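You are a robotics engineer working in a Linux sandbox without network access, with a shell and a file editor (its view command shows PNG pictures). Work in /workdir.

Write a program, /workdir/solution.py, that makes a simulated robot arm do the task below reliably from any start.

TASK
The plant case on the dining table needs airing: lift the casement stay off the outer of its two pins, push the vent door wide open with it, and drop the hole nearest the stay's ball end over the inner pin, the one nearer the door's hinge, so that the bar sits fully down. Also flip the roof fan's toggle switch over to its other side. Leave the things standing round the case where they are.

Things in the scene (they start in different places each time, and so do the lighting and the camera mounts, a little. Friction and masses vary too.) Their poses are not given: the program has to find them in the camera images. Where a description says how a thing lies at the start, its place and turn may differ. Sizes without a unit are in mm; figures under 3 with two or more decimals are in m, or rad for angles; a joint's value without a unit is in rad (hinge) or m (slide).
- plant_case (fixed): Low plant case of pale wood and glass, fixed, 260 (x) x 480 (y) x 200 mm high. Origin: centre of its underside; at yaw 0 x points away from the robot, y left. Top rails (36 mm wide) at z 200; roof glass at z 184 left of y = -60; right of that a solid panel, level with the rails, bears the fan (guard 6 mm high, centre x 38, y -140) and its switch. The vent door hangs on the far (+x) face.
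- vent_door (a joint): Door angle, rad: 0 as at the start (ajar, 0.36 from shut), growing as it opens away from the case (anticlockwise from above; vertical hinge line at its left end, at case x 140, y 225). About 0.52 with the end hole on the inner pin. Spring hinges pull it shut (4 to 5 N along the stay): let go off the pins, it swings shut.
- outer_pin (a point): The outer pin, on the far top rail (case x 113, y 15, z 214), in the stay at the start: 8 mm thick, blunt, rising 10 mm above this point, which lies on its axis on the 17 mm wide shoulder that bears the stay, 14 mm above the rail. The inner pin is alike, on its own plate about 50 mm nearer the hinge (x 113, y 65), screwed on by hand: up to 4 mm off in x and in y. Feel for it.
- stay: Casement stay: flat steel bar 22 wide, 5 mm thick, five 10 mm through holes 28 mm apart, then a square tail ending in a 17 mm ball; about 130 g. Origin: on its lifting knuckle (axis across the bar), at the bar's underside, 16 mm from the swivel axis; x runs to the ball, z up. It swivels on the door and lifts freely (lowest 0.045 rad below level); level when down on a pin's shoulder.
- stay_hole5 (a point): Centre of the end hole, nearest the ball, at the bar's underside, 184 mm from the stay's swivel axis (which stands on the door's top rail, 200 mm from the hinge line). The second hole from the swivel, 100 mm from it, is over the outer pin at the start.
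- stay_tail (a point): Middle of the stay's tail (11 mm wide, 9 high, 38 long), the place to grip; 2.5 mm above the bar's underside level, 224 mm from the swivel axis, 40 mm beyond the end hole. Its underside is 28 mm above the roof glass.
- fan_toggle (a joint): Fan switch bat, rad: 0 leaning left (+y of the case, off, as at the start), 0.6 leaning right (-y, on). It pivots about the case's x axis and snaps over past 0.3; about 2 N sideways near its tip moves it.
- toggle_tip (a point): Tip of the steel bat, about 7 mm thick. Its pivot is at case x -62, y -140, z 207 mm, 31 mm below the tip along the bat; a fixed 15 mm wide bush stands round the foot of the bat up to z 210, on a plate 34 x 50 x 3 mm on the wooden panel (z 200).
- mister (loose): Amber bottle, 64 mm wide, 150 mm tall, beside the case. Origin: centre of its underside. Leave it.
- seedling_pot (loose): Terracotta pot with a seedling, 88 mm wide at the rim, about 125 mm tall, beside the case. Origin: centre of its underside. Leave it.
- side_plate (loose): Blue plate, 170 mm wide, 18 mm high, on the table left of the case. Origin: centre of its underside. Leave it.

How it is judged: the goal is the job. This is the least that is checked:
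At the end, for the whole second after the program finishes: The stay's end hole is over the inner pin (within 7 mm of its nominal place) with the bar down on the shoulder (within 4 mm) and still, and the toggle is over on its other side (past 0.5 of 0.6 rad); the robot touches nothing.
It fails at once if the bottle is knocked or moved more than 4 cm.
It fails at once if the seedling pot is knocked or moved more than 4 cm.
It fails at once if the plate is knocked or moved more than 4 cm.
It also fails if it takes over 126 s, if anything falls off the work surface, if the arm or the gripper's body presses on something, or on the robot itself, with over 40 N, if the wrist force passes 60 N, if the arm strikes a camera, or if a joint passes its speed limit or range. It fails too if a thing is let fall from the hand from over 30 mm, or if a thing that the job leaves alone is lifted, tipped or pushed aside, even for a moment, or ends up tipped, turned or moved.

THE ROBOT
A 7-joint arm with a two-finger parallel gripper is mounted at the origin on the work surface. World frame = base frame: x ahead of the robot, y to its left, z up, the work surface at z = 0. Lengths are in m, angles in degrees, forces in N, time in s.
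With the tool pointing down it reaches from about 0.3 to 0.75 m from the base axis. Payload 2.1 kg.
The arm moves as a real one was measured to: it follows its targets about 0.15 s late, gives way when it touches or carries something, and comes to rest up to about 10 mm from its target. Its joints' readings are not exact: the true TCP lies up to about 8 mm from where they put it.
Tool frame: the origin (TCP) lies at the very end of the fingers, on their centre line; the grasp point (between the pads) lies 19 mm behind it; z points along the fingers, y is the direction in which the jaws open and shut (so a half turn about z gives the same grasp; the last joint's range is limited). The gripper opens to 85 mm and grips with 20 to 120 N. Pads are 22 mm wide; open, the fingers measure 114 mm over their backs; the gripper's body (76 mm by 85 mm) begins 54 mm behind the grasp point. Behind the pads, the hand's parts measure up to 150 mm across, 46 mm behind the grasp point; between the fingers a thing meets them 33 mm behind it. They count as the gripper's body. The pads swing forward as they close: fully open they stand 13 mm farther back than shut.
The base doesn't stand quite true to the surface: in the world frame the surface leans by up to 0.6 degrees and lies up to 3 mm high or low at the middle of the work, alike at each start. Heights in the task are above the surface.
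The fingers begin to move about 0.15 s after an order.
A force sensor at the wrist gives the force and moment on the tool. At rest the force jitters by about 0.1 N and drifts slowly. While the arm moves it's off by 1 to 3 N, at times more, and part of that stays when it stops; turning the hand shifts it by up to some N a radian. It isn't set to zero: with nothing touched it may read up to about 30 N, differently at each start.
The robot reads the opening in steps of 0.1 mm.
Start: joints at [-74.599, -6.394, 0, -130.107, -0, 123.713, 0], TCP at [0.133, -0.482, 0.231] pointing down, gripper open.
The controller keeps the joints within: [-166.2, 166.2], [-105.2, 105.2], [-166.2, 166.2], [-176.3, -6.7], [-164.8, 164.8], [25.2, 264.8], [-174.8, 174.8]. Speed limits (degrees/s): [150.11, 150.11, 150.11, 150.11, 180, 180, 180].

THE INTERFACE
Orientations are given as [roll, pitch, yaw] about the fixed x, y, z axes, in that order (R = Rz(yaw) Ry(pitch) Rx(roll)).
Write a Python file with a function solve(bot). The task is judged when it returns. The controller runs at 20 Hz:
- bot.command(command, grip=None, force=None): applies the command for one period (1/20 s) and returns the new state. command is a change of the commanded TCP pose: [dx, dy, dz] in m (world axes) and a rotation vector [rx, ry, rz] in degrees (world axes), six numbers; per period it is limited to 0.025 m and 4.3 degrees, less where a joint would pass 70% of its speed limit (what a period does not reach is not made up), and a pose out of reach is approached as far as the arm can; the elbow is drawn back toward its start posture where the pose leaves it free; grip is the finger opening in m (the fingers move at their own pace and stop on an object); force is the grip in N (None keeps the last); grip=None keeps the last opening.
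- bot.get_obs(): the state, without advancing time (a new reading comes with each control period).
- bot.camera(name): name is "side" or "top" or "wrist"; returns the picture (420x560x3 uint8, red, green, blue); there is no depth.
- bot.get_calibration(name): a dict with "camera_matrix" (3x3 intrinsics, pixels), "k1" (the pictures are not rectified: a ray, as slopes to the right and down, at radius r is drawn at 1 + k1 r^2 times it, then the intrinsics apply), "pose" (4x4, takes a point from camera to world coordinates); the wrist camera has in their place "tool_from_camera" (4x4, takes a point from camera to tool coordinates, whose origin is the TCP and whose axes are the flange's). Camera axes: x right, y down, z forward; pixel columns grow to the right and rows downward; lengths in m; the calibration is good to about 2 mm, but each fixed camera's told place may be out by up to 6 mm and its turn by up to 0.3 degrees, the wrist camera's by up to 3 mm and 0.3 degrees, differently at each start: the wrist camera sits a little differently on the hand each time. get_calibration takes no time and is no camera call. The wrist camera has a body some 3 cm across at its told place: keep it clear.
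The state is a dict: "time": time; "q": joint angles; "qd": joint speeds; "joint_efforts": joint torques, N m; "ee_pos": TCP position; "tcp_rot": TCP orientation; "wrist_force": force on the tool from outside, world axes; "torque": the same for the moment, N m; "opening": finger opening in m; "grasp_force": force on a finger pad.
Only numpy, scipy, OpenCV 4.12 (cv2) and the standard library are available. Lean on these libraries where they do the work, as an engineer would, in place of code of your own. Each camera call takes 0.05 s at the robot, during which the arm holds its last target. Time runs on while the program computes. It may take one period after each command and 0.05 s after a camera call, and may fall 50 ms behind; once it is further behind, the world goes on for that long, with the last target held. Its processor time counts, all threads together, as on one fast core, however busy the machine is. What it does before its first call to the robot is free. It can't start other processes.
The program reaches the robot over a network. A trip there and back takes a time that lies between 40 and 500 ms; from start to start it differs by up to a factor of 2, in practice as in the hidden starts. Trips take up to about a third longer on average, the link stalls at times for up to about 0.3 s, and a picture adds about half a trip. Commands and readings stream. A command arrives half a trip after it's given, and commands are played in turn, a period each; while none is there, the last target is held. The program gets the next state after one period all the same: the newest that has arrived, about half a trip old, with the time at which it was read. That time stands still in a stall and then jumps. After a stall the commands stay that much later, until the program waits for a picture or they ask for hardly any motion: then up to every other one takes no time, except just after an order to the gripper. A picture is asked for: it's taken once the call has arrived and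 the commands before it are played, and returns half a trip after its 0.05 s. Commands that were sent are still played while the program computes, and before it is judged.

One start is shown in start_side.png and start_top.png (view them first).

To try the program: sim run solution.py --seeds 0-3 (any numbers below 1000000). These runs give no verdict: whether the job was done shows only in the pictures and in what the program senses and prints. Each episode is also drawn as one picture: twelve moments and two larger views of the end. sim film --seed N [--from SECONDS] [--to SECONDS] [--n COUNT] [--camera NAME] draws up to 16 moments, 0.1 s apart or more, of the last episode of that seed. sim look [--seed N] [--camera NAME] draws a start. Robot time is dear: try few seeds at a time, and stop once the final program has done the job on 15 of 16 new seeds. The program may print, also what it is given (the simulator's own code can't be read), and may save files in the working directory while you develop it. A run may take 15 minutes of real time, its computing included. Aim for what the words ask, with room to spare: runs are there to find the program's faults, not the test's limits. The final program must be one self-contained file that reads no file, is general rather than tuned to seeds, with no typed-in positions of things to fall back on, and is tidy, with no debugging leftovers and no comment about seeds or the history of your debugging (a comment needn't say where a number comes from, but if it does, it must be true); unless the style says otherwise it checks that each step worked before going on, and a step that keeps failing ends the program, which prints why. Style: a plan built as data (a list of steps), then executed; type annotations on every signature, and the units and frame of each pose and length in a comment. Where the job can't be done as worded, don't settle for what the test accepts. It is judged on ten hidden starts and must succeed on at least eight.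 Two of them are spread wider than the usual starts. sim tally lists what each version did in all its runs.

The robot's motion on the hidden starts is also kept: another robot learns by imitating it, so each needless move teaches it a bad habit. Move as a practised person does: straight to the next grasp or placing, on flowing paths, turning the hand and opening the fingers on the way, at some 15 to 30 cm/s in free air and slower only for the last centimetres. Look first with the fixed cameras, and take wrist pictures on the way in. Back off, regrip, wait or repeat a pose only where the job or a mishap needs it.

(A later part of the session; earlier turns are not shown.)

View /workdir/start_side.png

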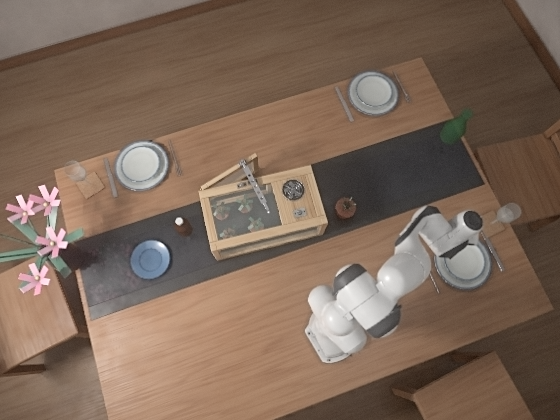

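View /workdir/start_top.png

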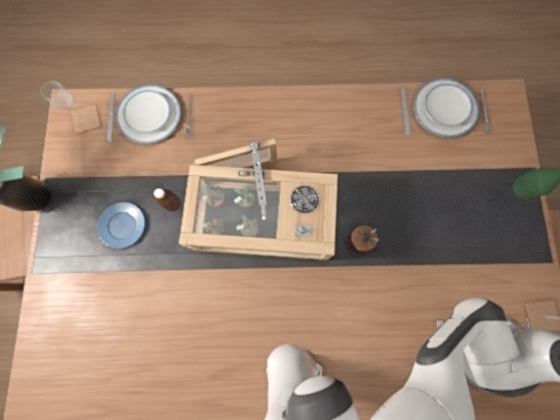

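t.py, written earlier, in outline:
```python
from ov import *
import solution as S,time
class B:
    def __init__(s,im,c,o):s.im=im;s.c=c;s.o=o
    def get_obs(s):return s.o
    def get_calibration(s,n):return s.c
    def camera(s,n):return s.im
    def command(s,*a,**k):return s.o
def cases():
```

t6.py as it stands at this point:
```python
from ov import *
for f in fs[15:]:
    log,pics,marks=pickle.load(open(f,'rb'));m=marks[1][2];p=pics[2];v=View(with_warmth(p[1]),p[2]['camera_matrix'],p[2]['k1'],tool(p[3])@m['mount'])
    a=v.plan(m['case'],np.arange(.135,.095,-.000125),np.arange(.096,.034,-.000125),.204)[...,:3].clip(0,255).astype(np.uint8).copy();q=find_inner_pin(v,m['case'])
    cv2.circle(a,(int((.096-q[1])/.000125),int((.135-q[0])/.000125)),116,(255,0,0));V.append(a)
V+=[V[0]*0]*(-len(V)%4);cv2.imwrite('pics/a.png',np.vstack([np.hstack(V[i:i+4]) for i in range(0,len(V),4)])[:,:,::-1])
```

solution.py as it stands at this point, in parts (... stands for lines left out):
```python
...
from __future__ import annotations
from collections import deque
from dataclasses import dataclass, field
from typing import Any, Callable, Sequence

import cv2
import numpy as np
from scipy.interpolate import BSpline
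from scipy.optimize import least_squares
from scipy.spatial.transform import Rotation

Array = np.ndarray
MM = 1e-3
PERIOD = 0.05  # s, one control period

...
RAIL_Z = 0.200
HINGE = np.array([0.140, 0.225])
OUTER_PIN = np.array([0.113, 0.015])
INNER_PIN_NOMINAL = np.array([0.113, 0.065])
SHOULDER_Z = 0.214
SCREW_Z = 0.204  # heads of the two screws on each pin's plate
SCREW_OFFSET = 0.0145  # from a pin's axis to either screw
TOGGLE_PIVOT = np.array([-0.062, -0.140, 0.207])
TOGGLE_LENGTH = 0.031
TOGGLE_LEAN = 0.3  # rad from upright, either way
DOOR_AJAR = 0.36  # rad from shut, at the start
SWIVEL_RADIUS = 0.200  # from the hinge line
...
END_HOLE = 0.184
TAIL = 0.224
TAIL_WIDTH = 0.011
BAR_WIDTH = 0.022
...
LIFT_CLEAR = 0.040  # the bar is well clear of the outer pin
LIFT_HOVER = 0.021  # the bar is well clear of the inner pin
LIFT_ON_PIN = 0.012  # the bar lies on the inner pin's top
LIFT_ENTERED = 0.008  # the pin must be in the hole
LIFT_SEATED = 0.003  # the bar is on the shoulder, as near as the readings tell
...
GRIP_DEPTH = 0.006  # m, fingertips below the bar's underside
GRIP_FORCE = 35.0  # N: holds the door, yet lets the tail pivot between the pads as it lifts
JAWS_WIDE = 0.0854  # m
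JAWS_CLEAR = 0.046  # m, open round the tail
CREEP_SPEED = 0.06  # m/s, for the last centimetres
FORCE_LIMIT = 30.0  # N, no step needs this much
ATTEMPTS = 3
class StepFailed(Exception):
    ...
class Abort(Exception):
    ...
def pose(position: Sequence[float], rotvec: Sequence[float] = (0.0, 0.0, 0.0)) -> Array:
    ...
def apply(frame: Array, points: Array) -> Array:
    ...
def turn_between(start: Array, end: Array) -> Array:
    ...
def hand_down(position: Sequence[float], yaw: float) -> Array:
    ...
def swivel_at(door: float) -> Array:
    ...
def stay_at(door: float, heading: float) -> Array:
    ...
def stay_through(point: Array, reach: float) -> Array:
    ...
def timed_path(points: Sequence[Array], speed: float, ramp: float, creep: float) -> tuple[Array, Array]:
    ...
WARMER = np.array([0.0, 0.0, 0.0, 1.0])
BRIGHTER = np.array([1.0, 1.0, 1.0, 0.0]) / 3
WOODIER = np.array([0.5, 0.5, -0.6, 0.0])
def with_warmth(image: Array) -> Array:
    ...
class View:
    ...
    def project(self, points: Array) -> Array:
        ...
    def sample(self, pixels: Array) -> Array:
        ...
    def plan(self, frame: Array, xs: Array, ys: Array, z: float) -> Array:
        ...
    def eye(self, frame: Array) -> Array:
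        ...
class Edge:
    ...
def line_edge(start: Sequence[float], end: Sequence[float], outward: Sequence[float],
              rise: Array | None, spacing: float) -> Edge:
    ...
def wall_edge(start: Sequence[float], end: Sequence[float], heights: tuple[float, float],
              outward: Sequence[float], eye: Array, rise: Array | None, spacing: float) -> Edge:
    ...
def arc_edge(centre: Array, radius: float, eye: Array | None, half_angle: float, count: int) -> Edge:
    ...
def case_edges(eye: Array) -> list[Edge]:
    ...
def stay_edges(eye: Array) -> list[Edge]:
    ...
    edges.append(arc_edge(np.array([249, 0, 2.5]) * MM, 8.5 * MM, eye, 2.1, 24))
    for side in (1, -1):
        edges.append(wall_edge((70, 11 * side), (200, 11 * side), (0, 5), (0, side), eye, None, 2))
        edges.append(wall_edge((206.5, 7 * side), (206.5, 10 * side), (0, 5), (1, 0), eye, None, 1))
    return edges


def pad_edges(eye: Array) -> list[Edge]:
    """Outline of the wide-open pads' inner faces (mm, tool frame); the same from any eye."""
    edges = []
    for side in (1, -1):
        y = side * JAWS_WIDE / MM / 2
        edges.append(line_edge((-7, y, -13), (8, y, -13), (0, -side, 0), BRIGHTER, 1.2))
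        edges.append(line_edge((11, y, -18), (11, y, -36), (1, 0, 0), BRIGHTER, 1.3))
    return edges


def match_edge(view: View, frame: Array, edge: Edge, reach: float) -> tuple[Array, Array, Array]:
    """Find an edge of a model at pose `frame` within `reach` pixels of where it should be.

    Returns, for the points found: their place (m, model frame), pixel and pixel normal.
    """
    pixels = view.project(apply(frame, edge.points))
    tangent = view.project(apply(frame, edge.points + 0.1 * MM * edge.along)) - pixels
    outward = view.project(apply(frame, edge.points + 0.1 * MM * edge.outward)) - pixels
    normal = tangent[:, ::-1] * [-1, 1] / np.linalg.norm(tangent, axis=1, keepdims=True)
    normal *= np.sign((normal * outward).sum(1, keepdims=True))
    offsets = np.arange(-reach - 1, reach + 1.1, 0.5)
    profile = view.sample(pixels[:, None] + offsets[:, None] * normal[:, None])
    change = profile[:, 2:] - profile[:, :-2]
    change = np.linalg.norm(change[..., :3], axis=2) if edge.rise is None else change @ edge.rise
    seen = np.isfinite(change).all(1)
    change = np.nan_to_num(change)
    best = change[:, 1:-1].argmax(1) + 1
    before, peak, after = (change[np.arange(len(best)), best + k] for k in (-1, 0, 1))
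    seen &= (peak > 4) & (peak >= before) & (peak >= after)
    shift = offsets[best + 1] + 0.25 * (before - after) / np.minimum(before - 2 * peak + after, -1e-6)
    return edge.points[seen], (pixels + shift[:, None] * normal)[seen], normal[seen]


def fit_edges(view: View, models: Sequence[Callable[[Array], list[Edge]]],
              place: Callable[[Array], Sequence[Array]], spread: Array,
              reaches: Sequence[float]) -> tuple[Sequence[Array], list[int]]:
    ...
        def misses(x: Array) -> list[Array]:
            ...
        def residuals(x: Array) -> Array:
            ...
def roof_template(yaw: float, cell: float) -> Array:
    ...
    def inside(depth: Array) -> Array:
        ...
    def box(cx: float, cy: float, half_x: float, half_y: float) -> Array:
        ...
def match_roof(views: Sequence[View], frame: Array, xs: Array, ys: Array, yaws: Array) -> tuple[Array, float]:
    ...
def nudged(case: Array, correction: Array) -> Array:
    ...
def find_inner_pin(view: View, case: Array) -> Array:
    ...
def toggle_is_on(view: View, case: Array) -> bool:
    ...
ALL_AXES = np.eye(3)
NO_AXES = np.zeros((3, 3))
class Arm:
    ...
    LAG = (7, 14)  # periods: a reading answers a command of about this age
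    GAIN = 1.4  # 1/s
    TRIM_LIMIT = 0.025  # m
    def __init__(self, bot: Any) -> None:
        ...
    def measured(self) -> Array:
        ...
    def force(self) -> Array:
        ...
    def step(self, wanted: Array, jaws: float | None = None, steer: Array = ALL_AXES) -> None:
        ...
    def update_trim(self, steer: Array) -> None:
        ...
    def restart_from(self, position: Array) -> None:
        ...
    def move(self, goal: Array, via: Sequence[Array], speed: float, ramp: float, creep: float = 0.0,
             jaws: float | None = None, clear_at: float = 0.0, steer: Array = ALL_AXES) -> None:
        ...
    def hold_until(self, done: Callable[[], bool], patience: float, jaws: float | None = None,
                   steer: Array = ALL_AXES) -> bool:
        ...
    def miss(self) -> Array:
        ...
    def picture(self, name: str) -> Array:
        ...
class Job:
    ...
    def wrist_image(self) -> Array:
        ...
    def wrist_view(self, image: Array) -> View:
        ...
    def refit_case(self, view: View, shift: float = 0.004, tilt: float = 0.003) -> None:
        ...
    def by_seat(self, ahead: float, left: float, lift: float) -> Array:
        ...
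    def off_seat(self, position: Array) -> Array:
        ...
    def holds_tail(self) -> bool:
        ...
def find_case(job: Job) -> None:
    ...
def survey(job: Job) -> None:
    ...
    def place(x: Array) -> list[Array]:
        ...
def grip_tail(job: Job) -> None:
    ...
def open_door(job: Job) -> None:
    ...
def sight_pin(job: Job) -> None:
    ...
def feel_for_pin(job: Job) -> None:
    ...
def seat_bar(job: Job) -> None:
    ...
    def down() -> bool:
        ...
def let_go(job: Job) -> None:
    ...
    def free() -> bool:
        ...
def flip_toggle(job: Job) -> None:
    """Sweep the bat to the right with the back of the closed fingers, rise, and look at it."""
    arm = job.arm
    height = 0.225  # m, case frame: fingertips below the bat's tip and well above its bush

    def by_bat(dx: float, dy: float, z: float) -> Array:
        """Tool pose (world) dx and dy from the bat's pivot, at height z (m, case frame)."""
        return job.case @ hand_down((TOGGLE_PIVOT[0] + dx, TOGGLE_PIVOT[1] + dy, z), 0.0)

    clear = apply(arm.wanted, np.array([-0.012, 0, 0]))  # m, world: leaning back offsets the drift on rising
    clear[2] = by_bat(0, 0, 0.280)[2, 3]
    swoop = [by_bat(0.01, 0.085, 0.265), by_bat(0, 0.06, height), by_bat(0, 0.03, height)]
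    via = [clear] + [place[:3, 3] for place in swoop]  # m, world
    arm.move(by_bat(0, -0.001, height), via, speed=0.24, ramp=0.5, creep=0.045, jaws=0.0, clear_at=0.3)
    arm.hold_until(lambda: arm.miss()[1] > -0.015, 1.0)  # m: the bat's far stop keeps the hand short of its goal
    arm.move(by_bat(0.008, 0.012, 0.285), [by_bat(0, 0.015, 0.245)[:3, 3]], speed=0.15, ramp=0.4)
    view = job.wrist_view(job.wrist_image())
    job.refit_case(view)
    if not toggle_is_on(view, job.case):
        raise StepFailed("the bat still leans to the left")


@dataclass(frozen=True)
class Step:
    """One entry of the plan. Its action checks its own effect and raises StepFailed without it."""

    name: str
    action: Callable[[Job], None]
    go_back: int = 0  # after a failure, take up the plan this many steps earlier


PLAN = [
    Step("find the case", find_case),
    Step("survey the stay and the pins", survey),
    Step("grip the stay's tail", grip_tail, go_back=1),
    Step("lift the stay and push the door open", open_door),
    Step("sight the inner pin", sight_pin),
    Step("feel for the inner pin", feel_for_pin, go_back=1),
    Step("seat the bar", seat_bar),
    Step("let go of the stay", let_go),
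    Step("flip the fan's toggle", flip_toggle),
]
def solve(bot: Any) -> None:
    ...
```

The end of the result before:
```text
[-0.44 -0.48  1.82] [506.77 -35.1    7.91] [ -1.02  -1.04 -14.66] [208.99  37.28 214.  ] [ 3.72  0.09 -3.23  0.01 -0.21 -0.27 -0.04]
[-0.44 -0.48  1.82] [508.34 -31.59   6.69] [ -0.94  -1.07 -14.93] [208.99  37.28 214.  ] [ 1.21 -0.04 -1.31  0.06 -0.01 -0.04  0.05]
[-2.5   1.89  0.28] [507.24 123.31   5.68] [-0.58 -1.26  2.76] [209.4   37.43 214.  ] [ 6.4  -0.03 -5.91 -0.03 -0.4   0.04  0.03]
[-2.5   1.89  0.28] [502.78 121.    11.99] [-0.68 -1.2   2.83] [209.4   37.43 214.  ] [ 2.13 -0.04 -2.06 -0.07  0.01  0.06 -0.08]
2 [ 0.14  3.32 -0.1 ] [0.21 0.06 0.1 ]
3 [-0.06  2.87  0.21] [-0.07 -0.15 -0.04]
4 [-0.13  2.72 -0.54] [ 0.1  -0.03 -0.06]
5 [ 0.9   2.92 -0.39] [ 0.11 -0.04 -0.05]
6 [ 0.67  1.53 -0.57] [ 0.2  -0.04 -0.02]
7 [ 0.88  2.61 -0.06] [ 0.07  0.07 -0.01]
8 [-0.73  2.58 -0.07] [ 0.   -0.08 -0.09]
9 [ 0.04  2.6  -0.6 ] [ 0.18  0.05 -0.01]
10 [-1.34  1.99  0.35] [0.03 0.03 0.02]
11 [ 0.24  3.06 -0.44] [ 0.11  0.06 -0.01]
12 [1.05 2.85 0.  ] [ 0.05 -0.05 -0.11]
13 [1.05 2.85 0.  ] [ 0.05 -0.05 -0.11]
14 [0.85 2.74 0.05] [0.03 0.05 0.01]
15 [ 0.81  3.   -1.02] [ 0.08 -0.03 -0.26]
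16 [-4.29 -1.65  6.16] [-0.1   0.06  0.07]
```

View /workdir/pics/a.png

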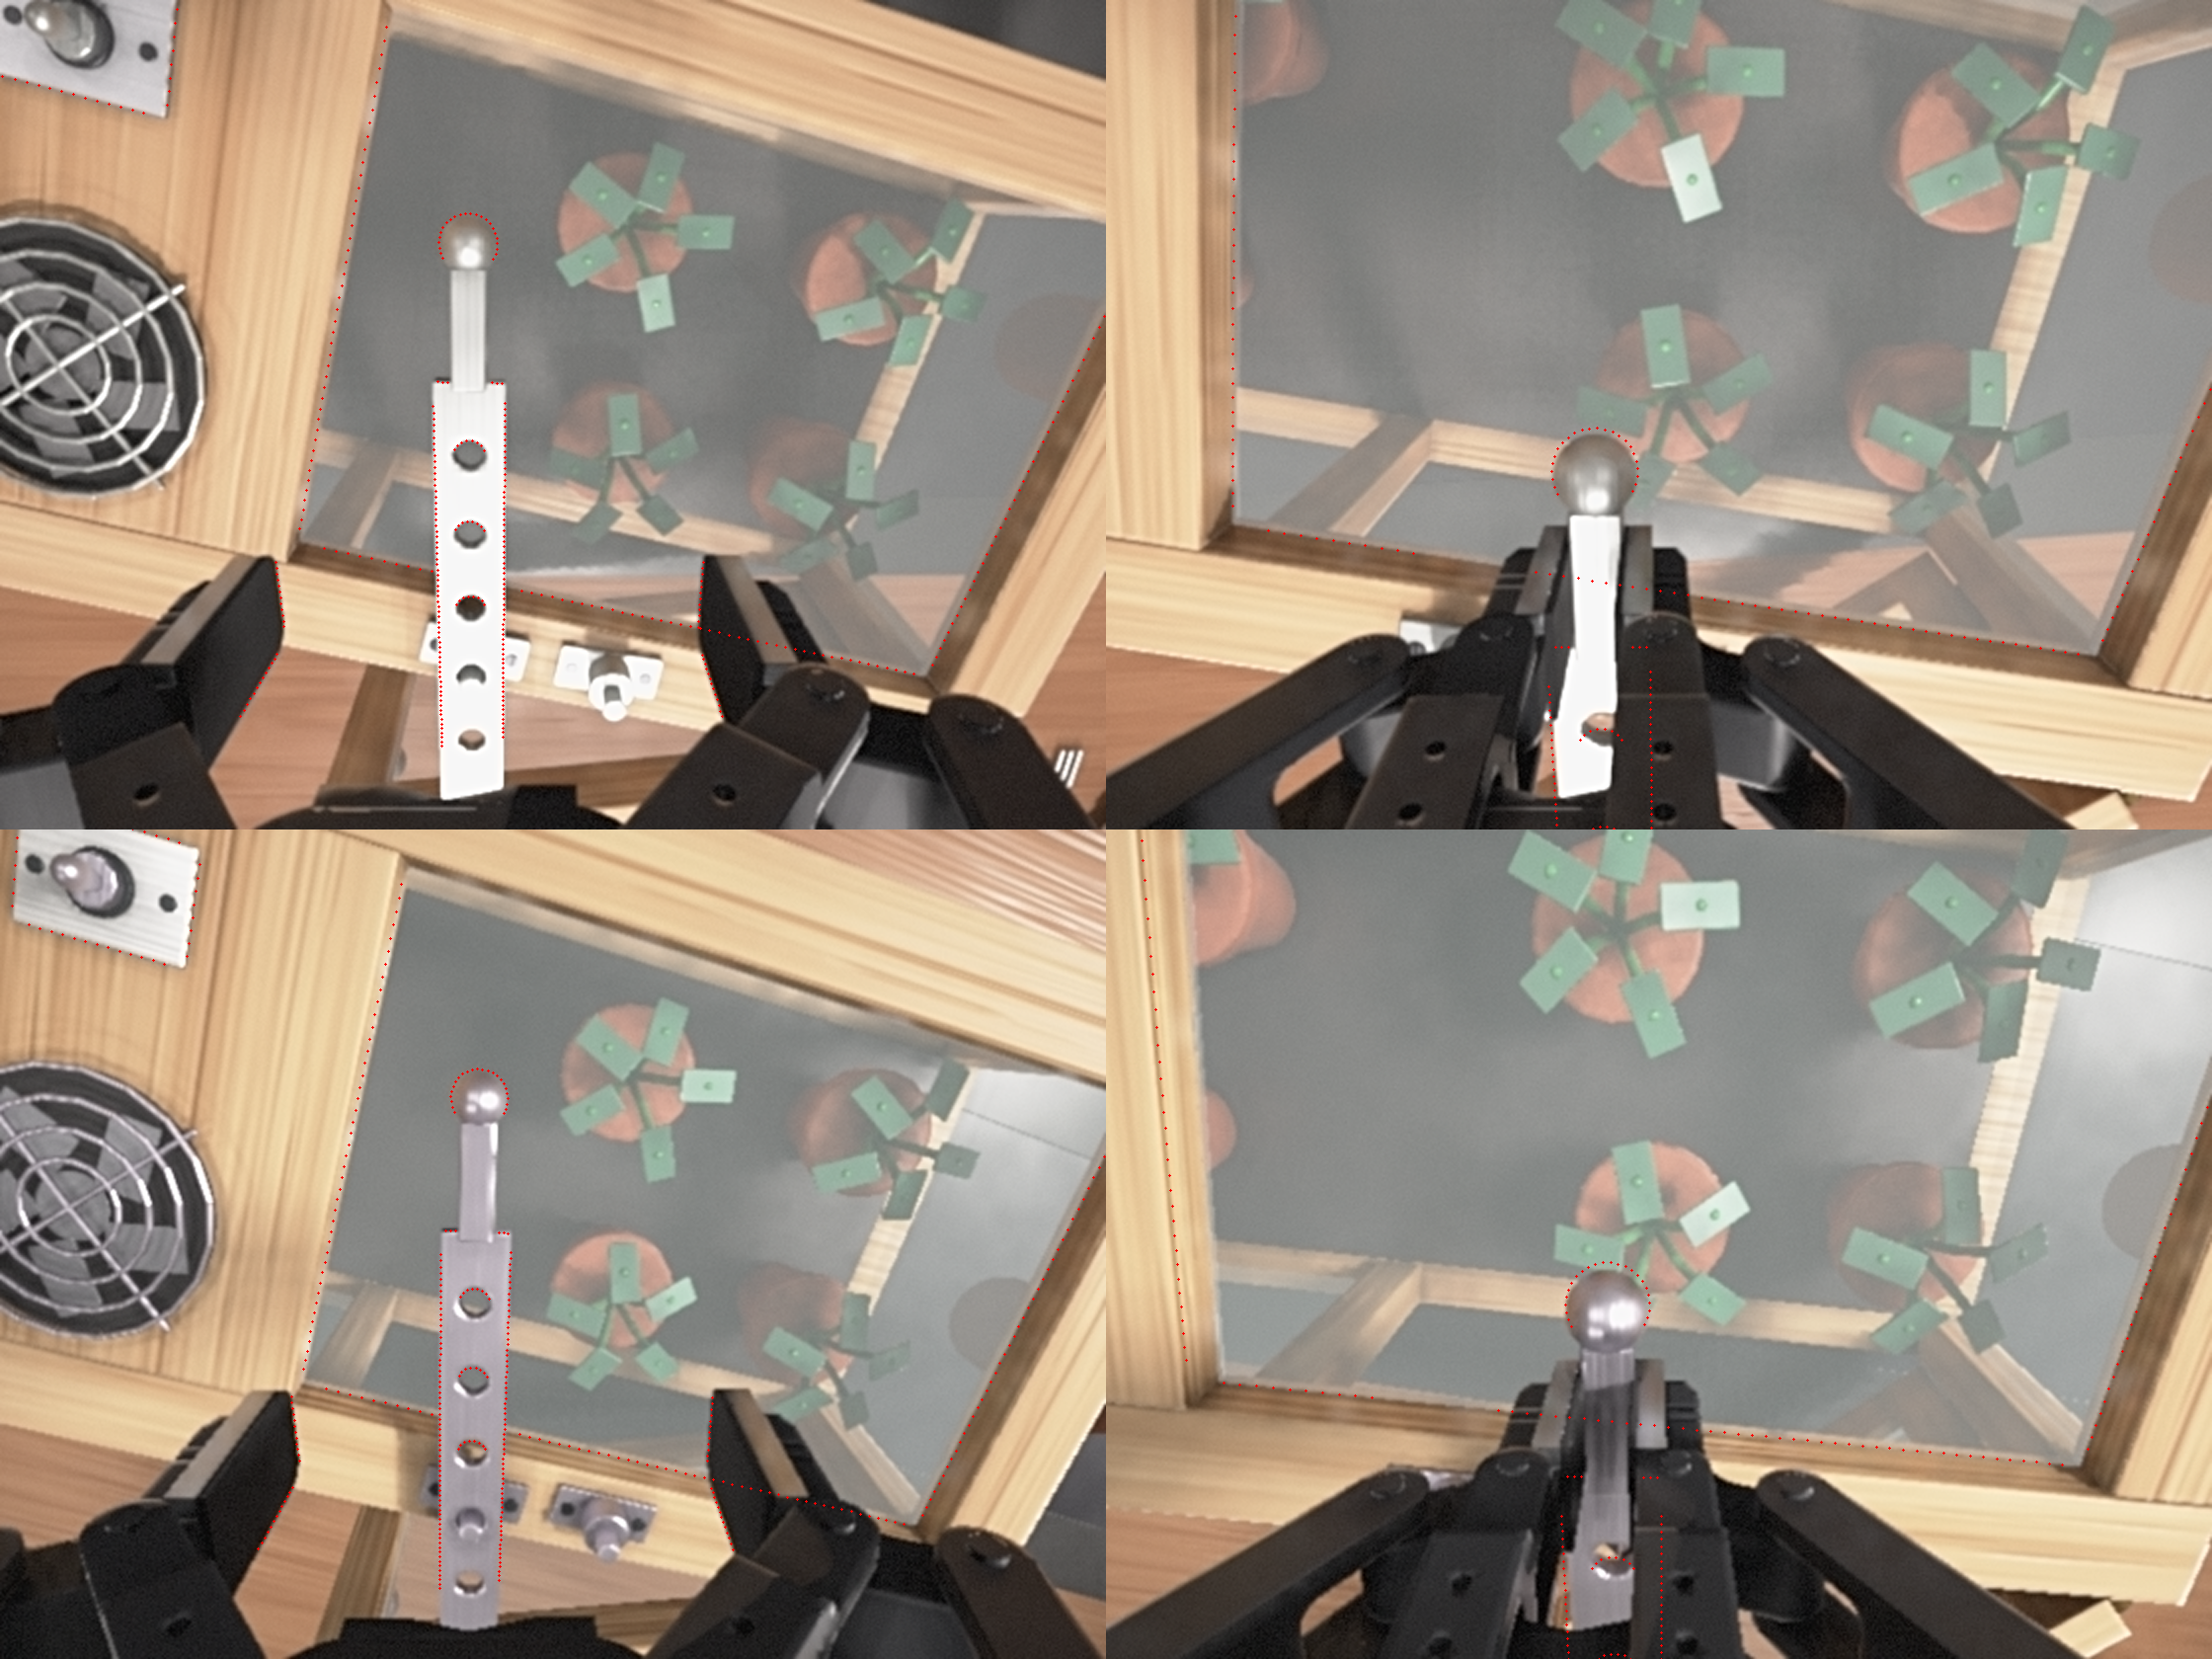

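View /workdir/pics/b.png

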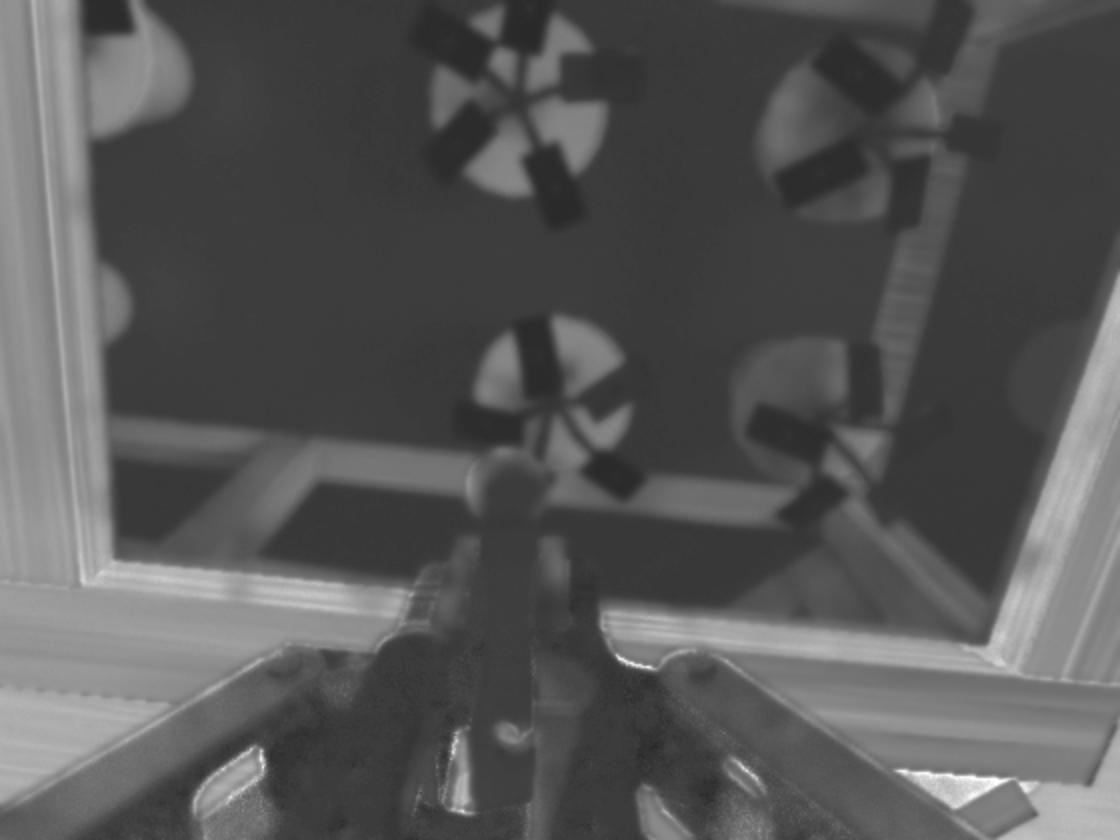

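```bash
cd /workdir; cp solution.py sol_v12.py; python3 - <<'E'
s=open('/workdir/solution.py').read()
def rep(a,b,n=1):
    global s
    assert s.count(a)>=1,a
    s=s.replace(a,b)
rep("from scipy.optimize","from scipy.ndimage import gaussian_filter1d\nfrom scipy.optimize")
rep("    change = profile[:, 2:] - profile[:, :-2]\n","    profile = gaussian_filter1d(profile, reach / 3, axis=1)  # in a wide search, steps must beat thin lines\n    change = profile[:, 2:] - profile[:, :-2]\n")
rep("def pad_edges","""def pin_plate_edges(eye: Array) -> list[Edge]:
    \"\"\"Outline of a pin's plate clear of the pin (mm, from its axis, z as the case), seen from eye (m).\"\"\"
    sides = [((-7, 20), (7, 20), (0, 1)), ((-7, -20), (7, -20), (0, -1)), ((9, -18), (9, -10), (1, 0)),
             ((-9, 10), (-9, 18), (-1, 0)), ((-9, -18), (-9, -10), (-1, 0))]
    return [wall_edge(a, b, (200, 203), out, eye, WARMER, 1) for a, b, out in sides]


def pad_edges""")
open('/workdir/solution.py','w').write(s)
E
cat > t9.py <<'E'
from t import *
R=[]
for im,c,o,F in cases():
    j=Job(Arm(B(im,c,o)),np.eye(4));j.arm.move=lambda *a,**k:0;j.case=F;CN.clear();survey(j);v=j.wrist_view(with_warmth(im));q=find_inner_pin(v,j.case)
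    (pl,),(n,)=_f(v,[pin_plate_edges],lambda x:[j.case@pose((*(INNER_PIN_NOMINAL+x[:2]),0),(0,0,x[2]))],np.array([.004,.004,.15]),(9,5,3,2))
    p=(np.linalg.inv(j.case)@pl)[:2,3];print(q*1e3,p*1e3,(p-q)*1e3,n,CN)
    a=draw(im,v,[(pin_plate_edges,pl)],z=6);u=(v.project(apply(pl,np.array([0,0,.21])))*6).astype(int);V.append(a[u[1]-160:u[1]+160,u[0]-200:u[0]+200])
V+=[V[0]*0]*(-len(V)%5);cv2.imwrite('pics/a.png',np.vstack([np.hstack(V[i:i+5]) for i in range(0,len(V),5)])[:,:,::-1])
for a,f in enumerate(fs):
    if a<2:continue
    log,pics,marks=pickle.load(open(f,'rb'));M={m[0]:m for m in marks};m=M["grip the stay's tail"][2];c0=m['case'];P=np.array([.113,.065,.214])
    p=[p for p in pics if p[4]==M['sight the inner pin'][1]][0];j=Job(Arm(B(*p[1:4])),m['mount']);j.case=c0;CN.clear();j.refit_case(j.wrist_view(j.wrist_image()))
    print(a,(apply(np.linalg.inv(c0)@j.case,P)-P)*1e3,(apply(np.linalg.inv(c0)@M['sight the inner pin'][2]['case'],P)-P)*1e3,CN)
E
python3 t9.py
```

View /workdir/pics/a.png

```text
Traceback (most recent call last):
  File "/workdir/t9.py", line 5, in <module>
    (pl,),(n,)=_f(v,[pin_plate_edges],lambda x:[j.case@pose((*(INNER_PIN_NOMINAL+x[:2]),0),(0,0,x[2]))],np.array([.004,.004,.15]),(9,5,3,2))
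               ^^
NameError: name '_f' is not defined
```

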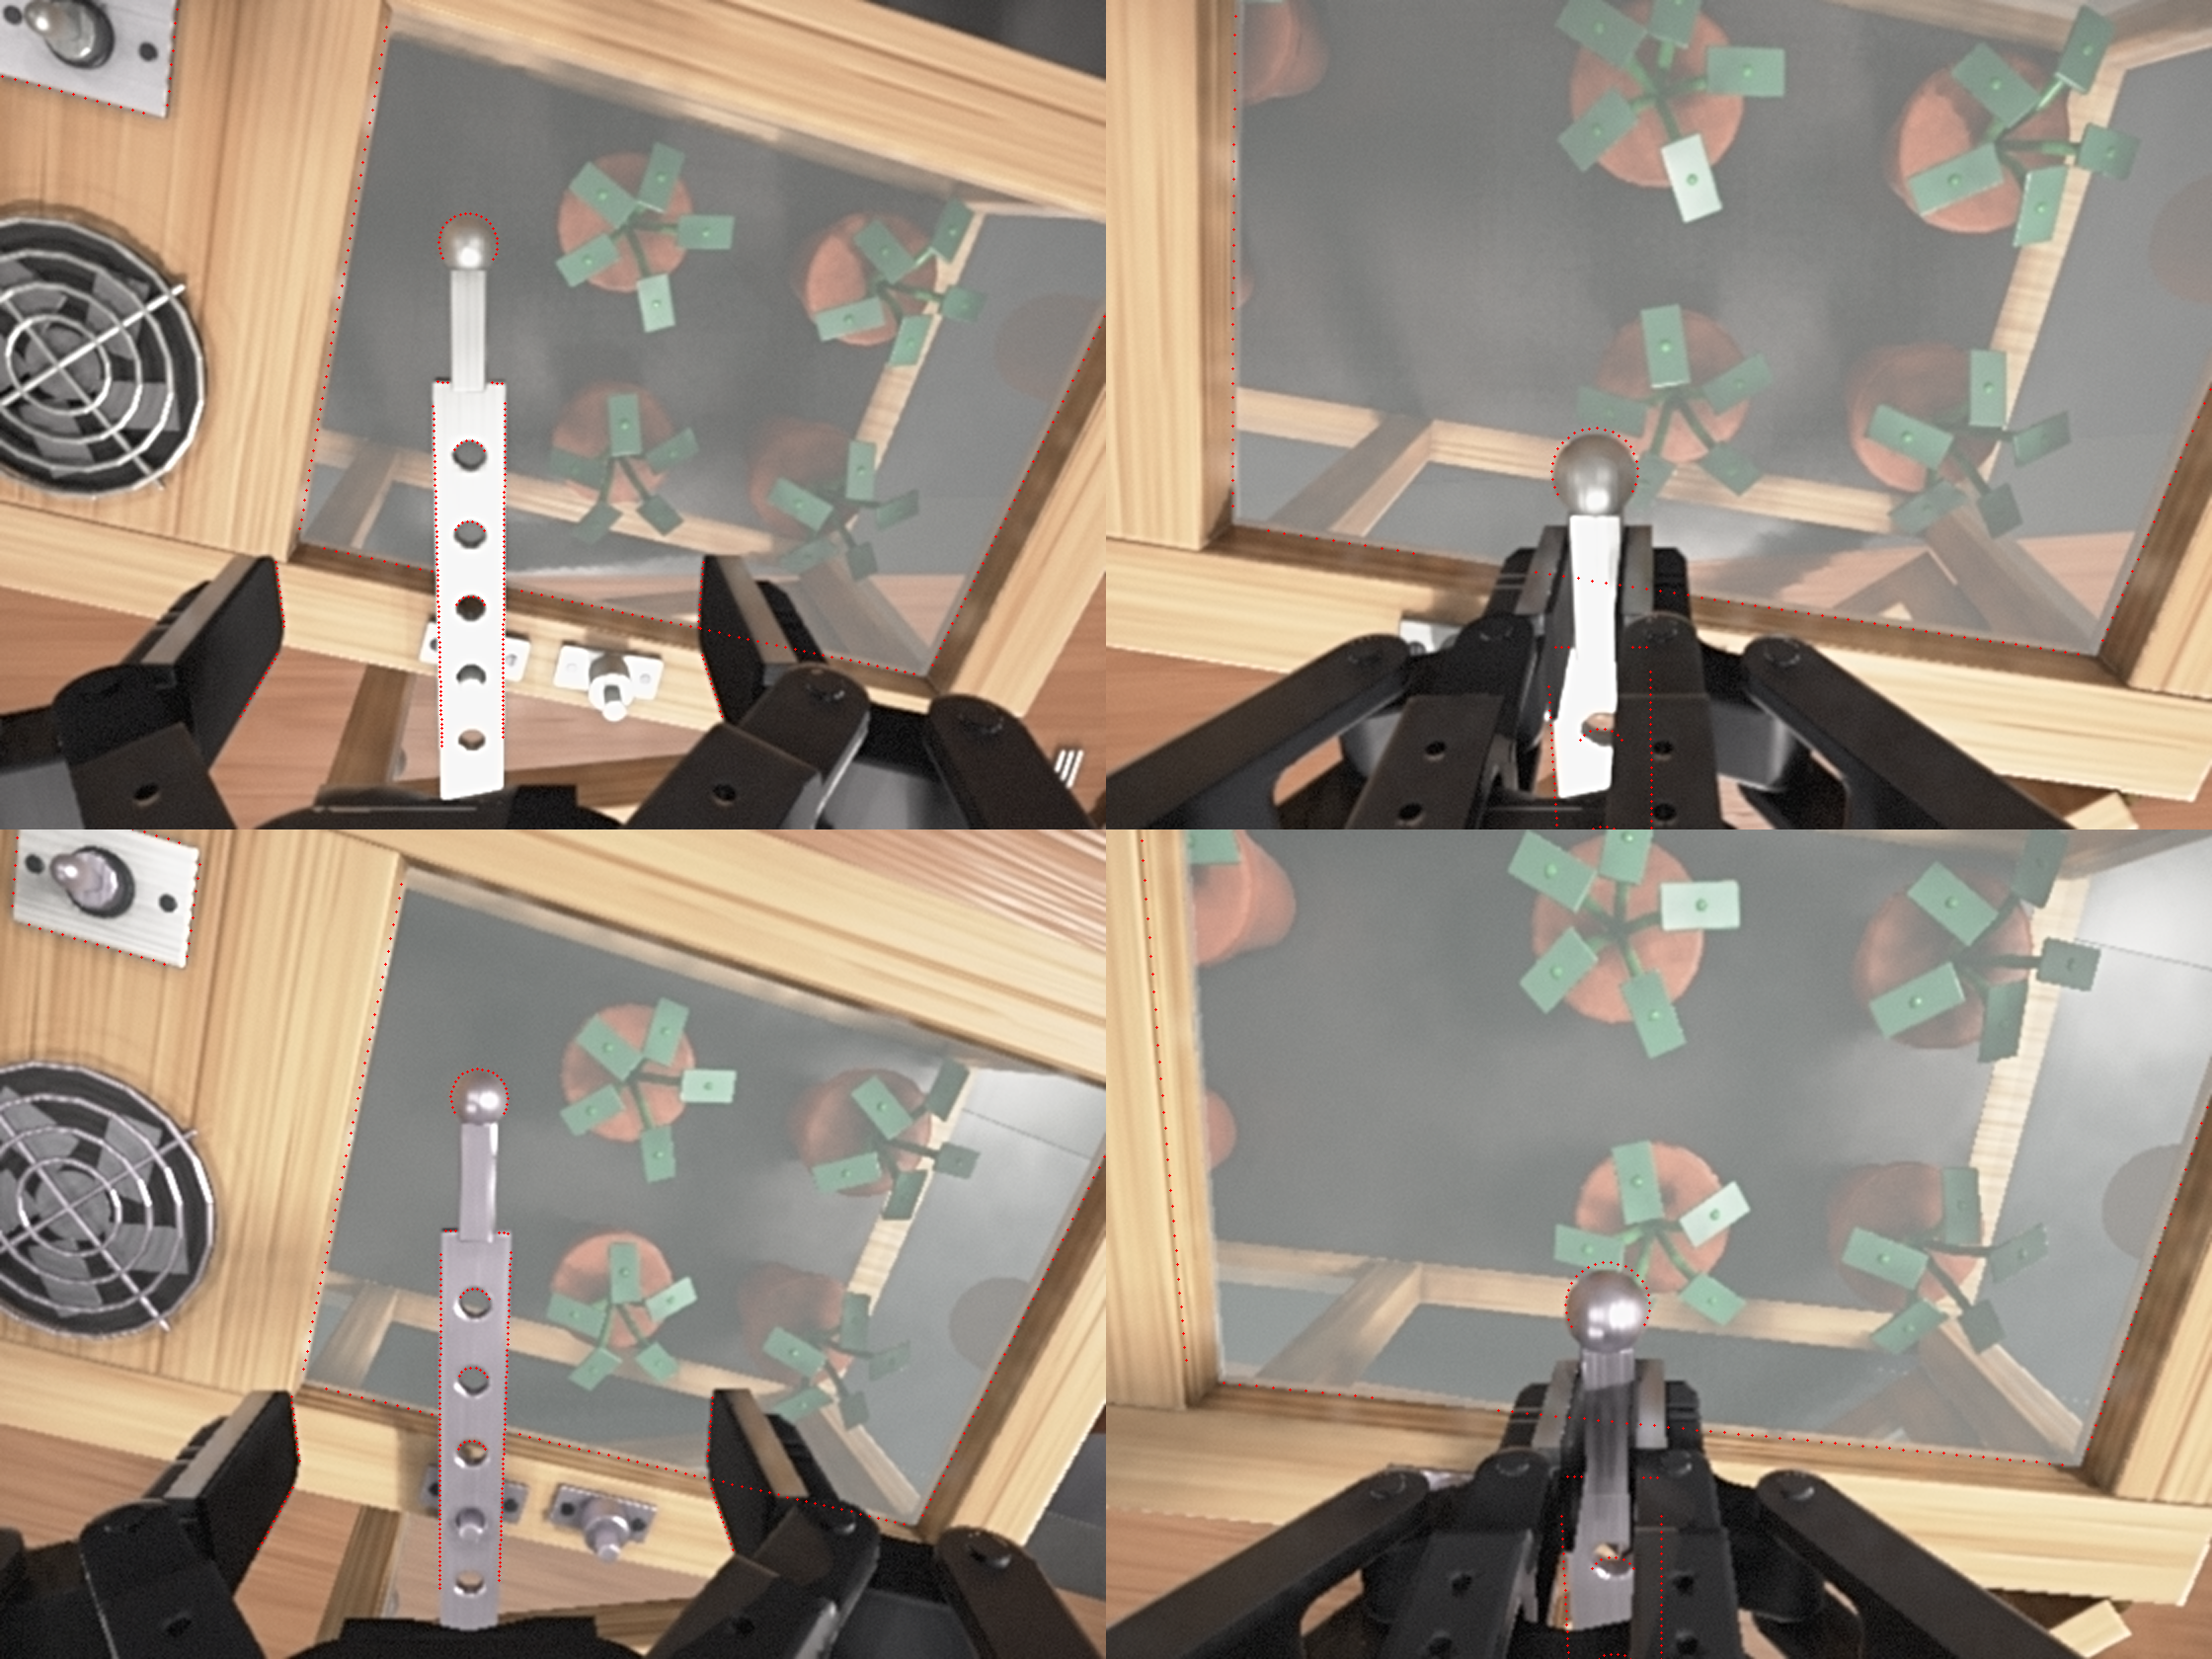

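```bash
cd /workdir; sed -i 's/=_f(v/=fit_edges(v/' t9.py; rm pics/a.png; python3 t9.py
```

View /workdir/pics/a.png

```text
[109.25  64.  ] [111.37  65.25] [2.12 1.25] 33 [[50], [98], [99, 160]]
[113.5   63.75] [115.23  64.64] [1.73 0.89] 33 [[49], [117], [123, 145]]
[113.75  66.25] [115.7   67.44] [1.95 1.19] 38 [[50], [107], [107, 161]]
[108.5   63.25] [110.65  64.16] [2.15 0.91] 41 [[49], [109], [107, 161]]
[117.    65.75] [117.19  66.55] [0.19 0.8 ] 29 [[50], [110], [111, 154]]
[108.5   63.25] [110.65  64.16] [2.15 0.91] 41 [[49], [109], [107, 161]]
[117.    65.75] [117.19  66.55] [0.19 0.8 ] 29 [[50], [110], [111, 154]]
[110.75  67.  ] [112.79  68.56] [2.04 1.56] 35 [[50], [97], [96, 167]]
[113.    61.75] [114.95  62.83] [1.95 1.08] 29 [[50], [119], [116, 149]]
[109.5   67.75] [111.65  68.95] [2.15 1.2 ] 30 [[50], [112], [109, 168]]
[114.    67.75] [115.71  68.76] [1.71 1.01] 45 [[50], [107], [108, 156]]
[115.75  63.75] [115.85  64.16] [0.1  0.41] 25 [[50], [107], [103, 170]]
[110.25  62.25] [112.2   62.76] [1.95 0.51] 44 [[50], [116], [114, 174]]
[109.  68.] [110.85  68.04] [1.85 0.04] 30 [[50], [115], [114, 161]]
[113.    64.75] [114.25  65.71] [1.25 0.96] 43 [[50], [111], [106, 166]]
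[116.   61.5] [117.95  62.6 ] [1.95 1.1 ] 36 [[50], [109], [109, 154]]
[116.   61.5] [117.95  62.6 ] [1.95 1.1 ] 36 [[50], [109], [109, 154]]
[114.    67.75] [115.71  68.76] [1.71 1.01] 45 [[50], [107], [108, 156]]
[113.  58.] [110.93  66.68] [-2.07  8.68] 51 [[50], [113], [112, 139]]
[109.   65.5] [110.79  66.25] [1.79 0.75] 31 [[50], [121], [121, 167]]
2 [ 0.12  3.29 -0.09] [ 0.14  3.32 -0.1 ] [[70]]
3 [-0.06  2.9   0.19] [-0.06  2.87  0.21] [[74]]
4 [-0.09  2.82 -0.62] [-0.13  2.72 -0.54] [[70]]
5 [ 0.84  2.89 -0.38] [ 0.9   2.92 -0.39] [[70]]
6 [ 0.6   1.53 -0.53] [ 0.67  1.53 -0.57] [[79]]
7 [ 0.89  2.62 -0.07] [ 0.88  2.61 -0.06] [[75]]
8 [-0.74  2.59 -0.08] [-0.73  2.58 -0.07] [[72]]
9 [ 0.04  2.61 -0.59] [ 0.04  2.6  -0.6 ] [[74]]
10 [-1.34  2.01  0.34] [-1.34  1.99  0.35] [[76]]
11 [ 0.27  3.06 -0.49] [ 0.24  3.06 -0.44] [[68]]
12 [ 1.09  2.84 -0.06] [1.05 2.85 0.  ] [[74]]
13 [ 1.09  2.84 -0.06] [1.05 2.85 0.  ] [[74]]
14 [0.86 2.74 0.03] [0.85 2.74 0.05] [[77]]
15 [ 0.81  3.03 -1.04] [ 0.81  3.   -1.02] [[66]]
16 [-0.43  3.47 -0.15] [-4.29 -1.65  6.16] [[77]]
```

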